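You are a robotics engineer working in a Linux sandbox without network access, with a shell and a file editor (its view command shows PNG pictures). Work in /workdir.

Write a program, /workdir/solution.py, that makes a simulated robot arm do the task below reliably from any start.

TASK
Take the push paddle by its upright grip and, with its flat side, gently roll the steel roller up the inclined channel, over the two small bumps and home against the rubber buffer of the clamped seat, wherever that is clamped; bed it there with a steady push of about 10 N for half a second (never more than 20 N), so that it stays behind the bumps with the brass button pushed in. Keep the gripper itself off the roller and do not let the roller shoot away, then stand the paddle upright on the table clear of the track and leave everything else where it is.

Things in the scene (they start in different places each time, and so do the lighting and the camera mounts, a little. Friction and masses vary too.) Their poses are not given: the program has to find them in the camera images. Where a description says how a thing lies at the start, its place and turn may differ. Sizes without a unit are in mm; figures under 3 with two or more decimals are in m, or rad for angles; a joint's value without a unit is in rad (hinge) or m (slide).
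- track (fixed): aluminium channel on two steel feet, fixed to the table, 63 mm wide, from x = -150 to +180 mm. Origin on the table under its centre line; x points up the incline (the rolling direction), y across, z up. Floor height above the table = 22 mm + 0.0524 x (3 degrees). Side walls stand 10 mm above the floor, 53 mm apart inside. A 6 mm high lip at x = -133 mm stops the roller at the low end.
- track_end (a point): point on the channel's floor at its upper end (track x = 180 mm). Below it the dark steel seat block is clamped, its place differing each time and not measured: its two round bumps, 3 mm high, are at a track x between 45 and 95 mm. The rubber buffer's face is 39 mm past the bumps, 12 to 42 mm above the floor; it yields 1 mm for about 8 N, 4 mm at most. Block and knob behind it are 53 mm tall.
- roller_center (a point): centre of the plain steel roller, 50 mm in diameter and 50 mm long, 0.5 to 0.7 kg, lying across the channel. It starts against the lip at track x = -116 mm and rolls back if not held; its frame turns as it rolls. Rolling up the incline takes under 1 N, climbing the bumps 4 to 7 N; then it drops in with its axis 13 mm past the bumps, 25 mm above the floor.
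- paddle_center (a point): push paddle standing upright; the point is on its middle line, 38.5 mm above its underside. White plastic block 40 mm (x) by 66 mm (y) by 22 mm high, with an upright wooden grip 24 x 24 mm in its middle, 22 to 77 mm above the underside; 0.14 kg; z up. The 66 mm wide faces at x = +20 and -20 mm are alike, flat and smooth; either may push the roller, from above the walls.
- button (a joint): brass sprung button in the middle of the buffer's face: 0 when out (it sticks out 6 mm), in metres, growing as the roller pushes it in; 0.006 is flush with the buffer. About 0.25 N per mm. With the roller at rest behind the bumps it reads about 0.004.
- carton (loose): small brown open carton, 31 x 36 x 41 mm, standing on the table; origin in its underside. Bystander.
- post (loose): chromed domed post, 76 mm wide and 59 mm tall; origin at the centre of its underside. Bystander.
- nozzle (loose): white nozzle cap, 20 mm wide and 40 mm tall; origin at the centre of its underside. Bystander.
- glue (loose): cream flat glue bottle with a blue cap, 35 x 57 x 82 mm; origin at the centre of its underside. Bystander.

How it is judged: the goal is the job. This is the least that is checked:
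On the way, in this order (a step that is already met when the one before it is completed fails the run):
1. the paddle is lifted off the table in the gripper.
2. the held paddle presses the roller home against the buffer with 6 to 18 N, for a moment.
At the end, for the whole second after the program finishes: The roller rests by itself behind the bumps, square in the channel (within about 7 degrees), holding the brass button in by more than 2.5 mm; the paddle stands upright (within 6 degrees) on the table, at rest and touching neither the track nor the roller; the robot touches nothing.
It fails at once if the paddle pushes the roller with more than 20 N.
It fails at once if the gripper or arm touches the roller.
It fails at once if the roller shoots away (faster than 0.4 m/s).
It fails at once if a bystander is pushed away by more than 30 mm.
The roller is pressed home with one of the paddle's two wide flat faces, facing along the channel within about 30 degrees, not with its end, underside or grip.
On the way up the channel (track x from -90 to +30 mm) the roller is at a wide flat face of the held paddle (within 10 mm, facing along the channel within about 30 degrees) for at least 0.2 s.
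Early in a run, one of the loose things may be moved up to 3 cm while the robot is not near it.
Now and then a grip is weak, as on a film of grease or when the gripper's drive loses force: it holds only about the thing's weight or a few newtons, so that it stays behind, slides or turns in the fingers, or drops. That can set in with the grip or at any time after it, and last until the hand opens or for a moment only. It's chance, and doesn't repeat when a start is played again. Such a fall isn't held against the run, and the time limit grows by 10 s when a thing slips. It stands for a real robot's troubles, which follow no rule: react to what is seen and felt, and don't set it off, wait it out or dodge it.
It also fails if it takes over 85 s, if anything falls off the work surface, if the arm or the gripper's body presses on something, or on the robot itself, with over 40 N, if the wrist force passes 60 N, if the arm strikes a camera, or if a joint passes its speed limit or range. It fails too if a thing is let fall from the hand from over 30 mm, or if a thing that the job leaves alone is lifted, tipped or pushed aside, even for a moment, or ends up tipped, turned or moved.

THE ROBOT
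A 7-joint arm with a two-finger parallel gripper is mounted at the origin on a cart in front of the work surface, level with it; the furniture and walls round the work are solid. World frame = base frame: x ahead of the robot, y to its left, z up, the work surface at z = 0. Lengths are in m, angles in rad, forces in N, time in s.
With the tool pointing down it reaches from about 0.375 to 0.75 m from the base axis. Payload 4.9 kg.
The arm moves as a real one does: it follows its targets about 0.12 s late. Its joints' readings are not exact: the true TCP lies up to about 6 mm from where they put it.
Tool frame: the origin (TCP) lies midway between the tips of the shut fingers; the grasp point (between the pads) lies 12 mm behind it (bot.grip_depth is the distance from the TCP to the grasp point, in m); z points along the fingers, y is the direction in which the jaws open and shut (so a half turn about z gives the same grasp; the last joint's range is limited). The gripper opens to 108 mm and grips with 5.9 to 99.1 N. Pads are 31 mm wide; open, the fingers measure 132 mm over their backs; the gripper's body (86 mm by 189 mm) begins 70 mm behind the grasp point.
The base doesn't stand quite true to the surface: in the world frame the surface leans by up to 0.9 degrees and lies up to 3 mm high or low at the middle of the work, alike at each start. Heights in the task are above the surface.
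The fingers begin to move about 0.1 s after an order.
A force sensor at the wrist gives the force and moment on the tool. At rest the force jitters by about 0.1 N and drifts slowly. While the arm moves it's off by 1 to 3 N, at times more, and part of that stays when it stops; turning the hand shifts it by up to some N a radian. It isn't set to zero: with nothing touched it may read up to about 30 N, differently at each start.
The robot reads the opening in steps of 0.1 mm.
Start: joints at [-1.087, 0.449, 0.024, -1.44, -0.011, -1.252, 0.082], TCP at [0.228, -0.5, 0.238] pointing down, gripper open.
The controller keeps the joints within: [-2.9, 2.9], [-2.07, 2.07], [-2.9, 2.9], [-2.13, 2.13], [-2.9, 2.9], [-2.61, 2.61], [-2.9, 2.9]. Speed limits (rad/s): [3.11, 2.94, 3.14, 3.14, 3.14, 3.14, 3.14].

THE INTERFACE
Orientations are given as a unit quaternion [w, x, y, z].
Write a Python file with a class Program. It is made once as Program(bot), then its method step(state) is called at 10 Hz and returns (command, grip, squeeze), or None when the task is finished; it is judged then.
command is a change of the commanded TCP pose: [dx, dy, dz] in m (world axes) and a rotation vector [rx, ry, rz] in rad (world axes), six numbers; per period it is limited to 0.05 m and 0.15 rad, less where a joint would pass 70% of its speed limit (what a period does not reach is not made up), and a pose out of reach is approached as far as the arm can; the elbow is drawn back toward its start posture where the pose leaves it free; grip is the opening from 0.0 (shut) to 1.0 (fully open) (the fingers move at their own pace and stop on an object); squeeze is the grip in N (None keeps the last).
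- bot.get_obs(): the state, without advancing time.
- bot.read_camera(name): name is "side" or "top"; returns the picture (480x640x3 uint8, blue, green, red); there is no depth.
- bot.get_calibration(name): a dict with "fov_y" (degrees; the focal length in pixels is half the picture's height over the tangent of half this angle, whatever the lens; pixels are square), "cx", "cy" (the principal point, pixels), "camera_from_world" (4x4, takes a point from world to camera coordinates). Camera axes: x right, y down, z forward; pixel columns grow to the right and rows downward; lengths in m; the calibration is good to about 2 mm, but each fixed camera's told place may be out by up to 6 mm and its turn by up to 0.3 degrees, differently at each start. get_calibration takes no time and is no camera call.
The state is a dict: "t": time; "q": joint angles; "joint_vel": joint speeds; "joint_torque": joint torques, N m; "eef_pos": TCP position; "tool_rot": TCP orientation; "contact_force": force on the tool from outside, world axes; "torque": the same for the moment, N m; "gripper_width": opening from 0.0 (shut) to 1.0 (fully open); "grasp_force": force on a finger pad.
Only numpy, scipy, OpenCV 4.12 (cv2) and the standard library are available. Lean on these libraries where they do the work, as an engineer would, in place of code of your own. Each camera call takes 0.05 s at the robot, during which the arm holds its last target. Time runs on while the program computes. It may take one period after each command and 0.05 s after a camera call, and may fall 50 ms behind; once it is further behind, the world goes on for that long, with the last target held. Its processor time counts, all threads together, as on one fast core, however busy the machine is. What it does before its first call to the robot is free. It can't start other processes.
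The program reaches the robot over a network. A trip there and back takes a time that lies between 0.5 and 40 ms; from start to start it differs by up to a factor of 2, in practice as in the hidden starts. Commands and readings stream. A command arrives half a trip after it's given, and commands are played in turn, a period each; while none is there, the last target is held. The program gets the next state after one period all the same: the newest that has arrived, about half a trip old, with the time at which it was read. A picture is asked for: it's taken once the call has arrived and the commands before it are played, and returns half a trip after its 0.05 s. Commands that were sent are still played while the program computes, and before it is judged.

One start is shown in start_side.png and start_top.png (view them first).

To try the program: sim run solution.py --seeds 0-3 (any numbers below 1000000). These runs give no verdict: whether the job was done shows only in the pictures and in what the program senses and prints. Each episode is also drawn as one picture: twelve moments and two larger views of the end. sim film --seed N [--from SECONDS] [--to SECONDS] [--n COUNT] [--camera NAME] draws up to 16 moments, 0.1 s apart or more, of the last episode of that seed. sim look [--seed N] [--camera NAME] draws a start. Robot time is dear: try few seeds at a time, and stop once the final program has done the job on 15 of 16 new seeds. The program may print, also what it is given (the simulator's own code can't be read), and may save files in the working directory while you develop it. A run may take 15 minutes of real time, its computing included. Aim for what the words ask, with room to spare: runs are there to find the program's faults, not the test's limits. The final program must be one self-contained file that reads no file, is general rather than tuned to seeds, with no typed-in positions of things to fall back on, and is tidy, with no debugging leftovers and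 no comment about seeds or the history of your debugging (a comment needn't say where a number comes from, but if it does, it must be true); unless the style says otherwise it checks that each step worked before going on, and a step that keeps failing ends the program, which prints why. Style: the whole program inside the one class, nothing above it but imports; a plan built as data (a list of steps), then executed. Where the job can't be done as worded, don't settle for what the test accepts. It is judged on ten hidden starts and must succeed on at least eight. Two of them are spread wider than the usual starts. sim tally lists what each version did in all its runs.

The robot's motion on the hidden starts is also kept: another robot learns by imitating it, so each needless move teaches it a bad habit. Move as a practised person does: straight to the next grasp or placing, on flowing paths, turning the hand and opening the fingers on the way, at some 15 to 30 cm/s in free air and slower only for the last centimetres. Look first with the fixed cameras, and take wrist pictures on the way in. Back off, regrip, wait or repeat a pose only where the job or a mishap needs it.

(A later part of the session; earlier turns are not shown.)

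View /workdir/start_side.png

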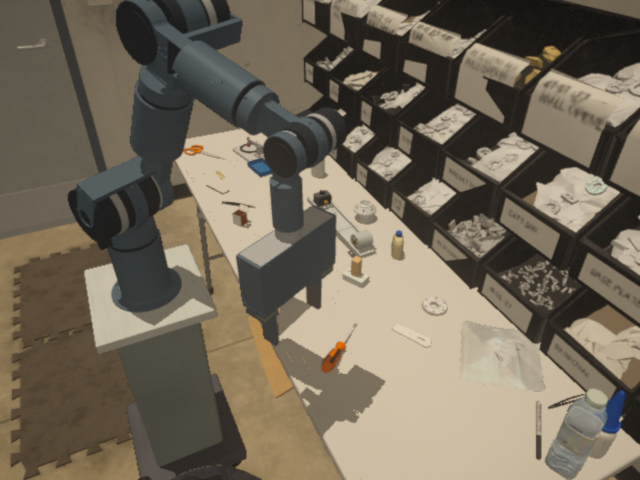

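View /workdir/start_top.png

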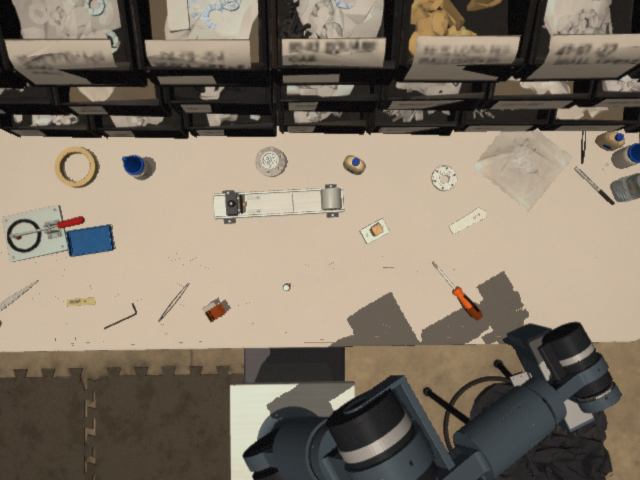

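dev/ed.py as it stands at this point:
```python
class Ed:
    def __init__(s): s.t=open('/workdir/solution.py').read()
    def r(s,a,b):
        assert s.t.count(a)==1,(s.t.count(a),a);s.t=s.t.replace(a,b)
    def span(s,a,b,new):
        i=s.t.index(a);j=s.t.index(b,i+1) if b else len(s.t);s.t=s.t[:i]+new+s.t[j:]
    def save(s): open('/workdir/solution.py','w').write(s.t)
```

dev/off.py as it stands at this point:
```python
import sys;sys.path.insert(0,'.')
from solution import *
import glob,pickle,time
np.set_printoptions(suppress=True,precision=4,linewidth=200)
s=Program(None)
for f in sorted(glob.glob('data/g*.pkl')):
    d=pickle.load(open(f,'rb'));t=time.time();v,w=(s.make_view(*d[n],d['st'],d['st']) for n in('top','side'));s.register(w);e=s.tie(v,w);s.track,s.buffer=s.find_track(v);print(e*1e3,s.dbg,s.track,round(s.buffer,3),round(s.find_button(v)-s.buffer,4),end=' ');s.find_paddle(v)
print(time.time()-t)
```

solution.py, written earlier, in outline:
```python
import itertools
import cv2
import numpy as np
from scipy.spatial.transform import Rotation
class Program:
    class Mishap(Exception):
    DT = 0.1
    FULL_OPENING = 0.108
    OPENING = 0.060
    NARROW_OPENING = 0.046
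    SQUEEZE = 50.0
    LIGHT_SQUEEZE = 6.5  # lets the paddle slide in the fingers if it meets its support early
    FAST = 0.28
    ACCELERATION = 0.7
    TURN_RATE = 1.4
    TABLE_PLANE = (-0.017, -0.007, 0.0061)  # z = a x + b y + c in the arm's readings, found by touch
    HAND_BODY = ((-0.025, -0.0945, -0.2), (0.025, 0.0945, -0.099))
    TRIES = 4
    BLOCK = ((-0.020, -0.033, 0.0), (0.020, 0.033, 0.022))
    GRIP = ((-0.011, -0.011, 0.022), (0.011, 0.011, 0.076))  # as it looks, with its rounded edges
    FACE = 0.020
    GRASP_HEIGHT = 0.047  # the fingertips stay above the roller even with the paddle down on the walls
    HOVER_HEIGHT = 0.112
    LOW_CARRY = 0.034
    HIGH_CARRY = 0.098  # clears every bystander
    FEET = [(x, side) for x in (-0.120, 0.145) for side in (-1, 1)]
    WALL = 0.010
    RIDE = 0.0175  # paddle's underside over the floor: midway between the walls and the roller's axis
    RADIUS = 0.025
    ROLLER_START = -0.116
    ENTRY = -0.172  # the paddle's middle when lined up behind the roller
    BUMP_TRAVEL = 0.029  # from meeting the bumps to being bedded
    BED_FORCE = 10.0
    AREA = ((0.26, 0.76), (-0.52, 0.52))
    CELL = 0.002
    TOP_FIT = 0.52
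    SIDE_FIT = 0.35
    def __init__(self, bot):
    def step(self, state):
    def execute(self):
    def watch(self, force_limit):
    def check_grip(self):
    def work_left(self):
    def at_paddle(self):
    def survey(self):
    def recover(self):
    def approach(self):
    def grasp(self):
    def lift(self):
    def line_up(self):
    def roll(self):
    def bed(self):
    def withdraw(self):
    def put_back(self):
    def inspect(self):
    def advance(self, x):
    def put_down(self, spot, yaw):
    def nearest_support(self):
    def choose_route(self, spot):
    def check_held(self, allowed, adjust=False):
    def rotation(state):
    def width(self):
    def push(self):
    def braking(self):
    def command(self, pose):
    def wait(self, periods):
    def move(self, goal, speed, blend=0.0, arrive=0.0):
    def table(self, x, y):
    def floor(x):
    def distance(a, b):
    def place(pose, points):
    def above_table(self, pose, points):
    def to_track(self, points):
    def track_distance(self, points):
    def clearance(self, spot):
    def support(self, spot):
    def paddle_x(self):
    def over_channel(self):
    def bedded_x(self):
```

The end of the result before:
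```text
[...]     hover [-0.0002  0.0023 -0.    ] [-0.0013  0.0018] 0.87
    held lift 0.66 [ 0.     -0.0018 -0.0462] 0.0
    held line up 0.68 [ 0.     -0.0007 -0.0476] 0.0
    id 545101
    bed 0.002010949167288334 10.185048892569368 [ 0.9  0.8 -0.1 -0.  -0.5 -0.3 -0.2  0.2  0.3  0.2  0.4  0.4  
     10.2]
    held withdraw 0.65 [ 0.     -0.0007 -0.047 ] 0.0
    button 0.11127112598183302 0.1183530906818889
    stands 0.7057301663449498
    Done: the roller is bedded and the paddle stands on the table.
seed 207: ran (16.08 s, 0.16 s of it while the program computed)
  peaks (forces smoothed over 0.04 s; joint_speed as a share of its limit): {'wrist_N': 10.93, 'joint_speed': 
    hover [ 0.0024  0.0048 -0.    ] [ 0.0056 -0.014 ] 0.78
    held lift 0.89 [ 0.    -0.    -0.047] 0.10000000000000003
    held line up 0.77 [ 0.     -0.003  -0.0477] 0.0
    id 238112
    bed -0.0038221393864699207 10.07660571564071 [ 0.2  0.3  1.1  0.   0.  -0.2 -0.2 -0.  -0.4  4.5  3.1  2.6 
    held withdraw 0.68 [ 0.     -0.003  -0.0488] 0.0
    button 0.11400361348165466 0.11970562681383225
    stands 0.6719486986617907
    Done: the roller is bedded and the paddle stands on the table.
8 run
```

```bash
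cd /workdir; cat > dev/stress.py <<'E'
import sys;sys.path.insert(0,'.')
from solution import *
import glob,pickle,io,contextlib
np.set_printoptions(suppress=True,precision=2,linewidth=200)
s=Program(None);d=pickle.load(open('data/g003.pkl','rb'));L=[(f,cv2.imread(f),d['top'][1]) for f in sorted(glob.glob('looks/*.png'))]
L+=[(f,*pickle.load(open(f,'rb'))[1][0][1][:2]) for f in glob.glob('data/r*.pkl')]
M=[]
def run(im,cal):
    v=s.make_view(im,cal,d['st'],d['st'])
    with contextlib.redirect_stdout(io.StringIO()): s.track,s.buffer=s.find_track(v);P=s.find_paddle(v)
    a=s.fit_standing(v,P[:3],[P[3]],1)[0];b=s.fit_standing(v,P[:3],[P[3]+np.pi/2],2)[0]
    return np.r_[s.track[[0,1,3]],s.buffer,P[[0,1,3]]],a,b
for f,im,cal in L:
    r,a,b=run(im,cal);M.append((a-b,a,f))
    for nm,fn in(('bright',lambda x:x*1.3),('dark',lambda x:x*.45),('haze',lambda x:x*.7+50)):
        try:q=run(np.clip(fn(im.astype('f4'))+np.random.randn(*im.shape)*1.5,0,255).astype('u1'),cal)[0]-r
        except Exception as e: print(f,nm,e,np.median(im[250:330,200:400]));continue
        q[6]=(q[6]+np.pi/2)%np.pi-np.pi/2;q[2]=(q[2]+np.pi)%(2*np.pi)-np.pi
        if (abs(q)>[.003,.003,.02,.004,.003,.003,.13]).any():print(f,nm,q*[1e3,1e3,1,1e3,1e3,1e3,1],np.median(im[250:330,200:400]))
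print([(round(a,2),round(b,2),f) for a,b,f in sorted(M)[:6]])
E
python3 dev/stress.py; python3 - <<'E'
import pickle,cv2,numpy as np
im=np.full((900,1500,3),255,'u1')
for k,id in enumerate(('635687','174472','238112')):
    log,_=pickle.load(open('/workdir/data/r%s.pkl'%id,'rb'));P=np.array([l['eef_pos'] for l in log]);t=np.array([l['t'] for l in log]);o=k*300
    pl=lambda x,y,c:cv2.polylines(im,[np.c_[x,y].astype('i4')],False,c,1,cv2.LINE_AA)
    pl(300-P[:,1]*-550*-1-120,o+420-P[:,0]*600,(0,0,0));pl(180-P[:,1]*550,o+290-P[:,2]*800,(0,0,255))
    pl(520+t[1:]*60,o+280-np.linalg.norm(np.diff(P,axis=0),axis=1)/np.diff(t)*800,(255,0,0));pl(520+t*60,o+280-np.array([l['gripper_width'] for l in log])*100,(0,160,0))
cv2.imwrite('/workdir/pics/A.png',im)
E
```

View /workdir/pics/A.png

```text
looks/108.png haze [  -0.12    0.     -0.      0.   -103.29  457.8    -0.85] 164.0
looks/112.png haze [  0.    -0.13   0.     0.   -87.95 435.86  -0.91] 167.0
looks/116.png haze no upright paddle is to be seen 192.0
looks/122.png haze the track is not to be seen 164.0
looks/125.png haze no upright paddle is to be seen 172.0
looks/134.png haze no upright paddle is to be seen 175.0
looks/135.png haze no upright paddle is to be seen 176.0
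looks/142.png haze [ 0.    0.25 -0.   -6.    1.3   1.27  0.  ] 195.0
looks/143.png dark [ 0.09  0.2  -0.   -5.   -0.13 -0.07  0.03] 173.0
looks/143.png haze [ 0.21  0.08 -0.   -5.    0.    0.    0.03] 173.0
looks/146.png haze no upright paddle is to be seen 160.0
looks/162.png haze no upright paddle is to be seen 176.0
looks/163.png haze [   0.     -0.25    0.      0.   -124.8   414.     -0.63] 162.0
data/r411738.pkl haze no upright paddle is to be seen 180.0
data/r638547.pkl haze no upright paddle is to be seen 192.0
data/r379915.pkl haze no upright paddle is to be seen 153.0
data/r545101.pkl haze no upright paddle is to be seen 179.0
[(np.float64(0.18), np.float64(0.67), 'data/r545101.pkl'), (np.float64(0.19), np.float64(0.85), 'looks/168.png'), (np.float64(0.2), np.float64(0.68), 'looks/134.png'), (np.float64(0.2), np.float64(0.85), 'looks/161.png'), (np.float64(0.21), np.float64(0.64), 'looks/116.png'), (np.float64(0.21), np.float64(0.88), 'data/r238112.pkl')]
```

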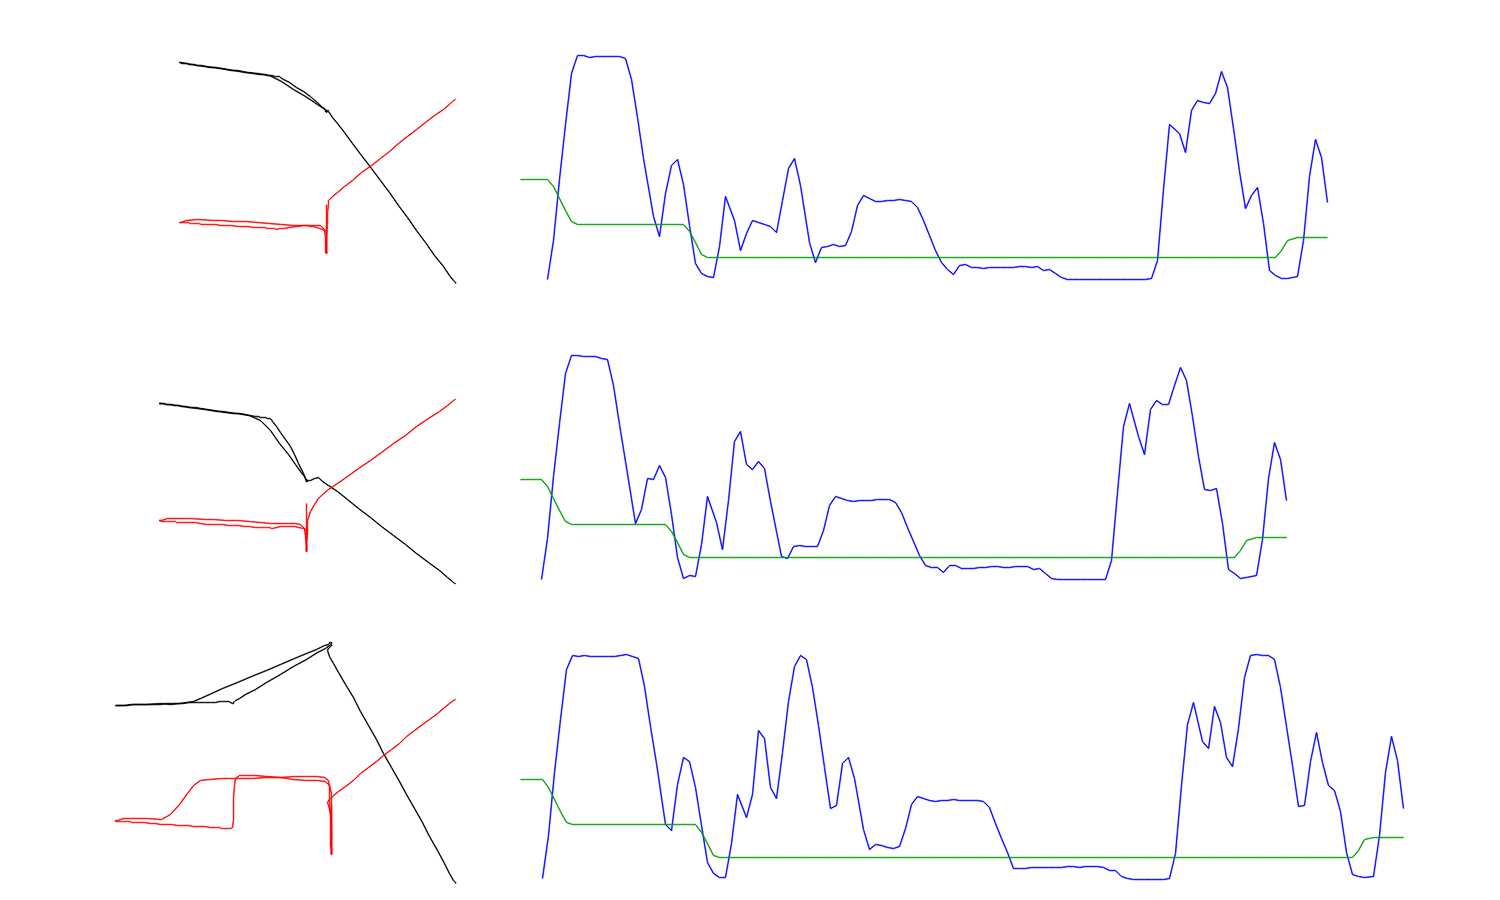

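```bash
cd /workdir; python3 - <<'E'
import sys,glob,cv2,pickle,numpy as np;sys.path.insert(0,'dev')
print(np.sort([np.percentile(cv2.imread(f)[::4,::4],1) for f in glob.glob('looks/*')]))
print(np.sort([np.percentile(pickle.load(open(f,'rb'))[1][2][1][0][::4,::4],1) for f in glob.glob('data/r*')]))
from ed import Ed
e=Ed()
e.r("        log = np.log(picture.astype(np.float32) + 8)\n","""        black, white = np.percentile(picture[::4, ::4], (1, 90)).astype(np.float32)  # haze lifts the black
        log = np.log(np.maximum(picture - black, 0) + 0.1 * (white - black))
""")
e.r("if score < 0.1:","if score < 0.06:");e.r("if steady > 6 or","if steady > 5 or");e.r("if steady <= 6 or","if steady <= 5 or")
e.save()
E
python3 dev/stress.py; python3 dev/off.py | cut -c1-190; python3 dev/dist.py | tr ';' '\n' | grep -c 0.098
```

```text
[ 3.  3.  3.  3.  3.  4.  4.  4.  4.  4.  4.  4.  4.  4.  4.  5.  5.  5.
  5.  5.  5.  5.  5.  5.  5.  5.  5.  5.  6.  6.  6.  6.  6.  7.  7.  7.
  7.  7.  8.  8.  8.  8.  8.  8.  9.  9. 10. 10. 10. 10. 11. 12. 12. 12.
 13. 13. 13. 13. 14. 16. 17. 17. 17. 17. 21. 22. 23. 24. 28. 29.]
[ 8.  8.  8. 10. 10. 11. 11. 12. 12. 14. 14. 16. 17. 18. 19. 22.]
looks/142.png dark [ 0.    0.    0.   -5.    1.3   1.27  0.  ] 195.0
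[(np.float64(0.18), np.float64(0.71), 'data/r545101.pkl'), (np.float64(0.19), np.float64(0.83), 'looks/161.png'), (np.float64(0.19), np.float64(0.83), 'looks/168.png'), (np.float64(0.2), np.float64(0.67), 'looks/134.png'), (np.float64(0.22), np.float64(0.66), 'looks/116.png'), (np.float64(0.22), np.float64(0.86), 'data/r238112.pkl')]
[-2.25  2.75  0.  ] 0.23126708 [ 0.5786 -0.0357 -0.0034  1.3727] 0.109 -0.0006 paddle [[0.8, 0.523, -0.324, -0.001, 0.254], [0.401, 0.671, -0.137, -0.004, 0.254]]
[ 4.25 -4.75  0.  ] 0.21575163 [ 0.5532  0.0738 -0.0039  1.7496] 0.108 -0.0002 paddle [[0.813, 0.446, -0.177, -0.0, 0.254], [0.32, 0.732, 0.529, -0.01, 1.818]]
[-5.25  2.75  0.  ] 0.23814808 [ 0.5634  0.0988 -0.0041  1.404 ] 0.094 0.0011 paddle [[0.873, 0.526, -0.325, -0.001, 0.03], [0.393, 0.71, 0.505, -0.009, 1.638]]
[ 2.25 11.75  0.  ] 0.17926076 [ 0.5076  0.0598 -0.003   1.6058] 0.115 0.0026 paddle [[0.876, 0.47, -0.284, 0.0, 2.012], [0.396, 0.669, -0.183, -0.004, 1.788]]
[7.25 2.75 0.  ] 0.22579211 [ 0.5404  0.1253 -0.0039  1.3972] 0.122 0.002 paddle [[0.846, 0.418, -0.273, 0.001, 1.728], [0.497, 0.718, -0.211, -0.005, 0.097]]
[4.75 1.25 0.  ] 0.22229841 [ 0.5248  0.1334 -0.0037  1.4809] 0.081 0.0021 paddle [[0.858, 0.507, -0.223, -0.001, 1.481], [0.454, 0.709, -0.2, -0.004, 1.19]]
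[-3.25  2.25  0.  ] 0.20040414 [ 0.6189  0.1378 -0.0053  1.5544] 0.097 0.0023 paddle [[0.763, 0.571, -0.177, -0.002, 2.386], [0.437, 0.737, -0.223, -0.005, 0.224]]
[-3.25 -1.25  0.  ] 0.22923723 [ 0.5808  0.0518 -0.0042  1.4624] 0.12 0.0007 paddle [[0.82, 0.512, -0.219, -0.001, 2.955], [0.439, 0.676, -0.172, -0.004, 0.381]]
[1.25 2.75 0.  ] 0.26875767 [ 0.5958  0.1734 -0.0051  1.6852] 0.085 0.0014 paddle [[0.854, 0.502, -0.279, -0.0, 2.483], [0.415, 0.671, -0.212, -0.004, 0.628]]
[-7.25 -0.25  0.  ] 0.22359753 [ 0.5364 -0.0634 -0.0025  1.6778] 0.083 -0.0009 paddle [[0.862, 0.441, -0.28, 0.001, 1.197], [0.475, 0.666, -0.205, -0.004, 1.13]]
[ 0.25 -2.75  0.  ] 0.26701728 [ 0.4755  0.0754 -0.0026  1.4301] 0.101 0.0003 paddle [[0.795, 0.397, -0.309, 0.002, 0.0], [0.441, 0.359, 0.176, -0.001, 2.603]]
[5.75 2.25 0.  ] 0.28188384 [ 0.5114  0.1264 -0.0034  1.3817] 0.126 0.0021 paddle [[0.84, 0.403, -0.229, 0.001, 1.638], [0.354, 0.65, -0.237, -0.003, 0.568]]
0.2019188404083252
12
```

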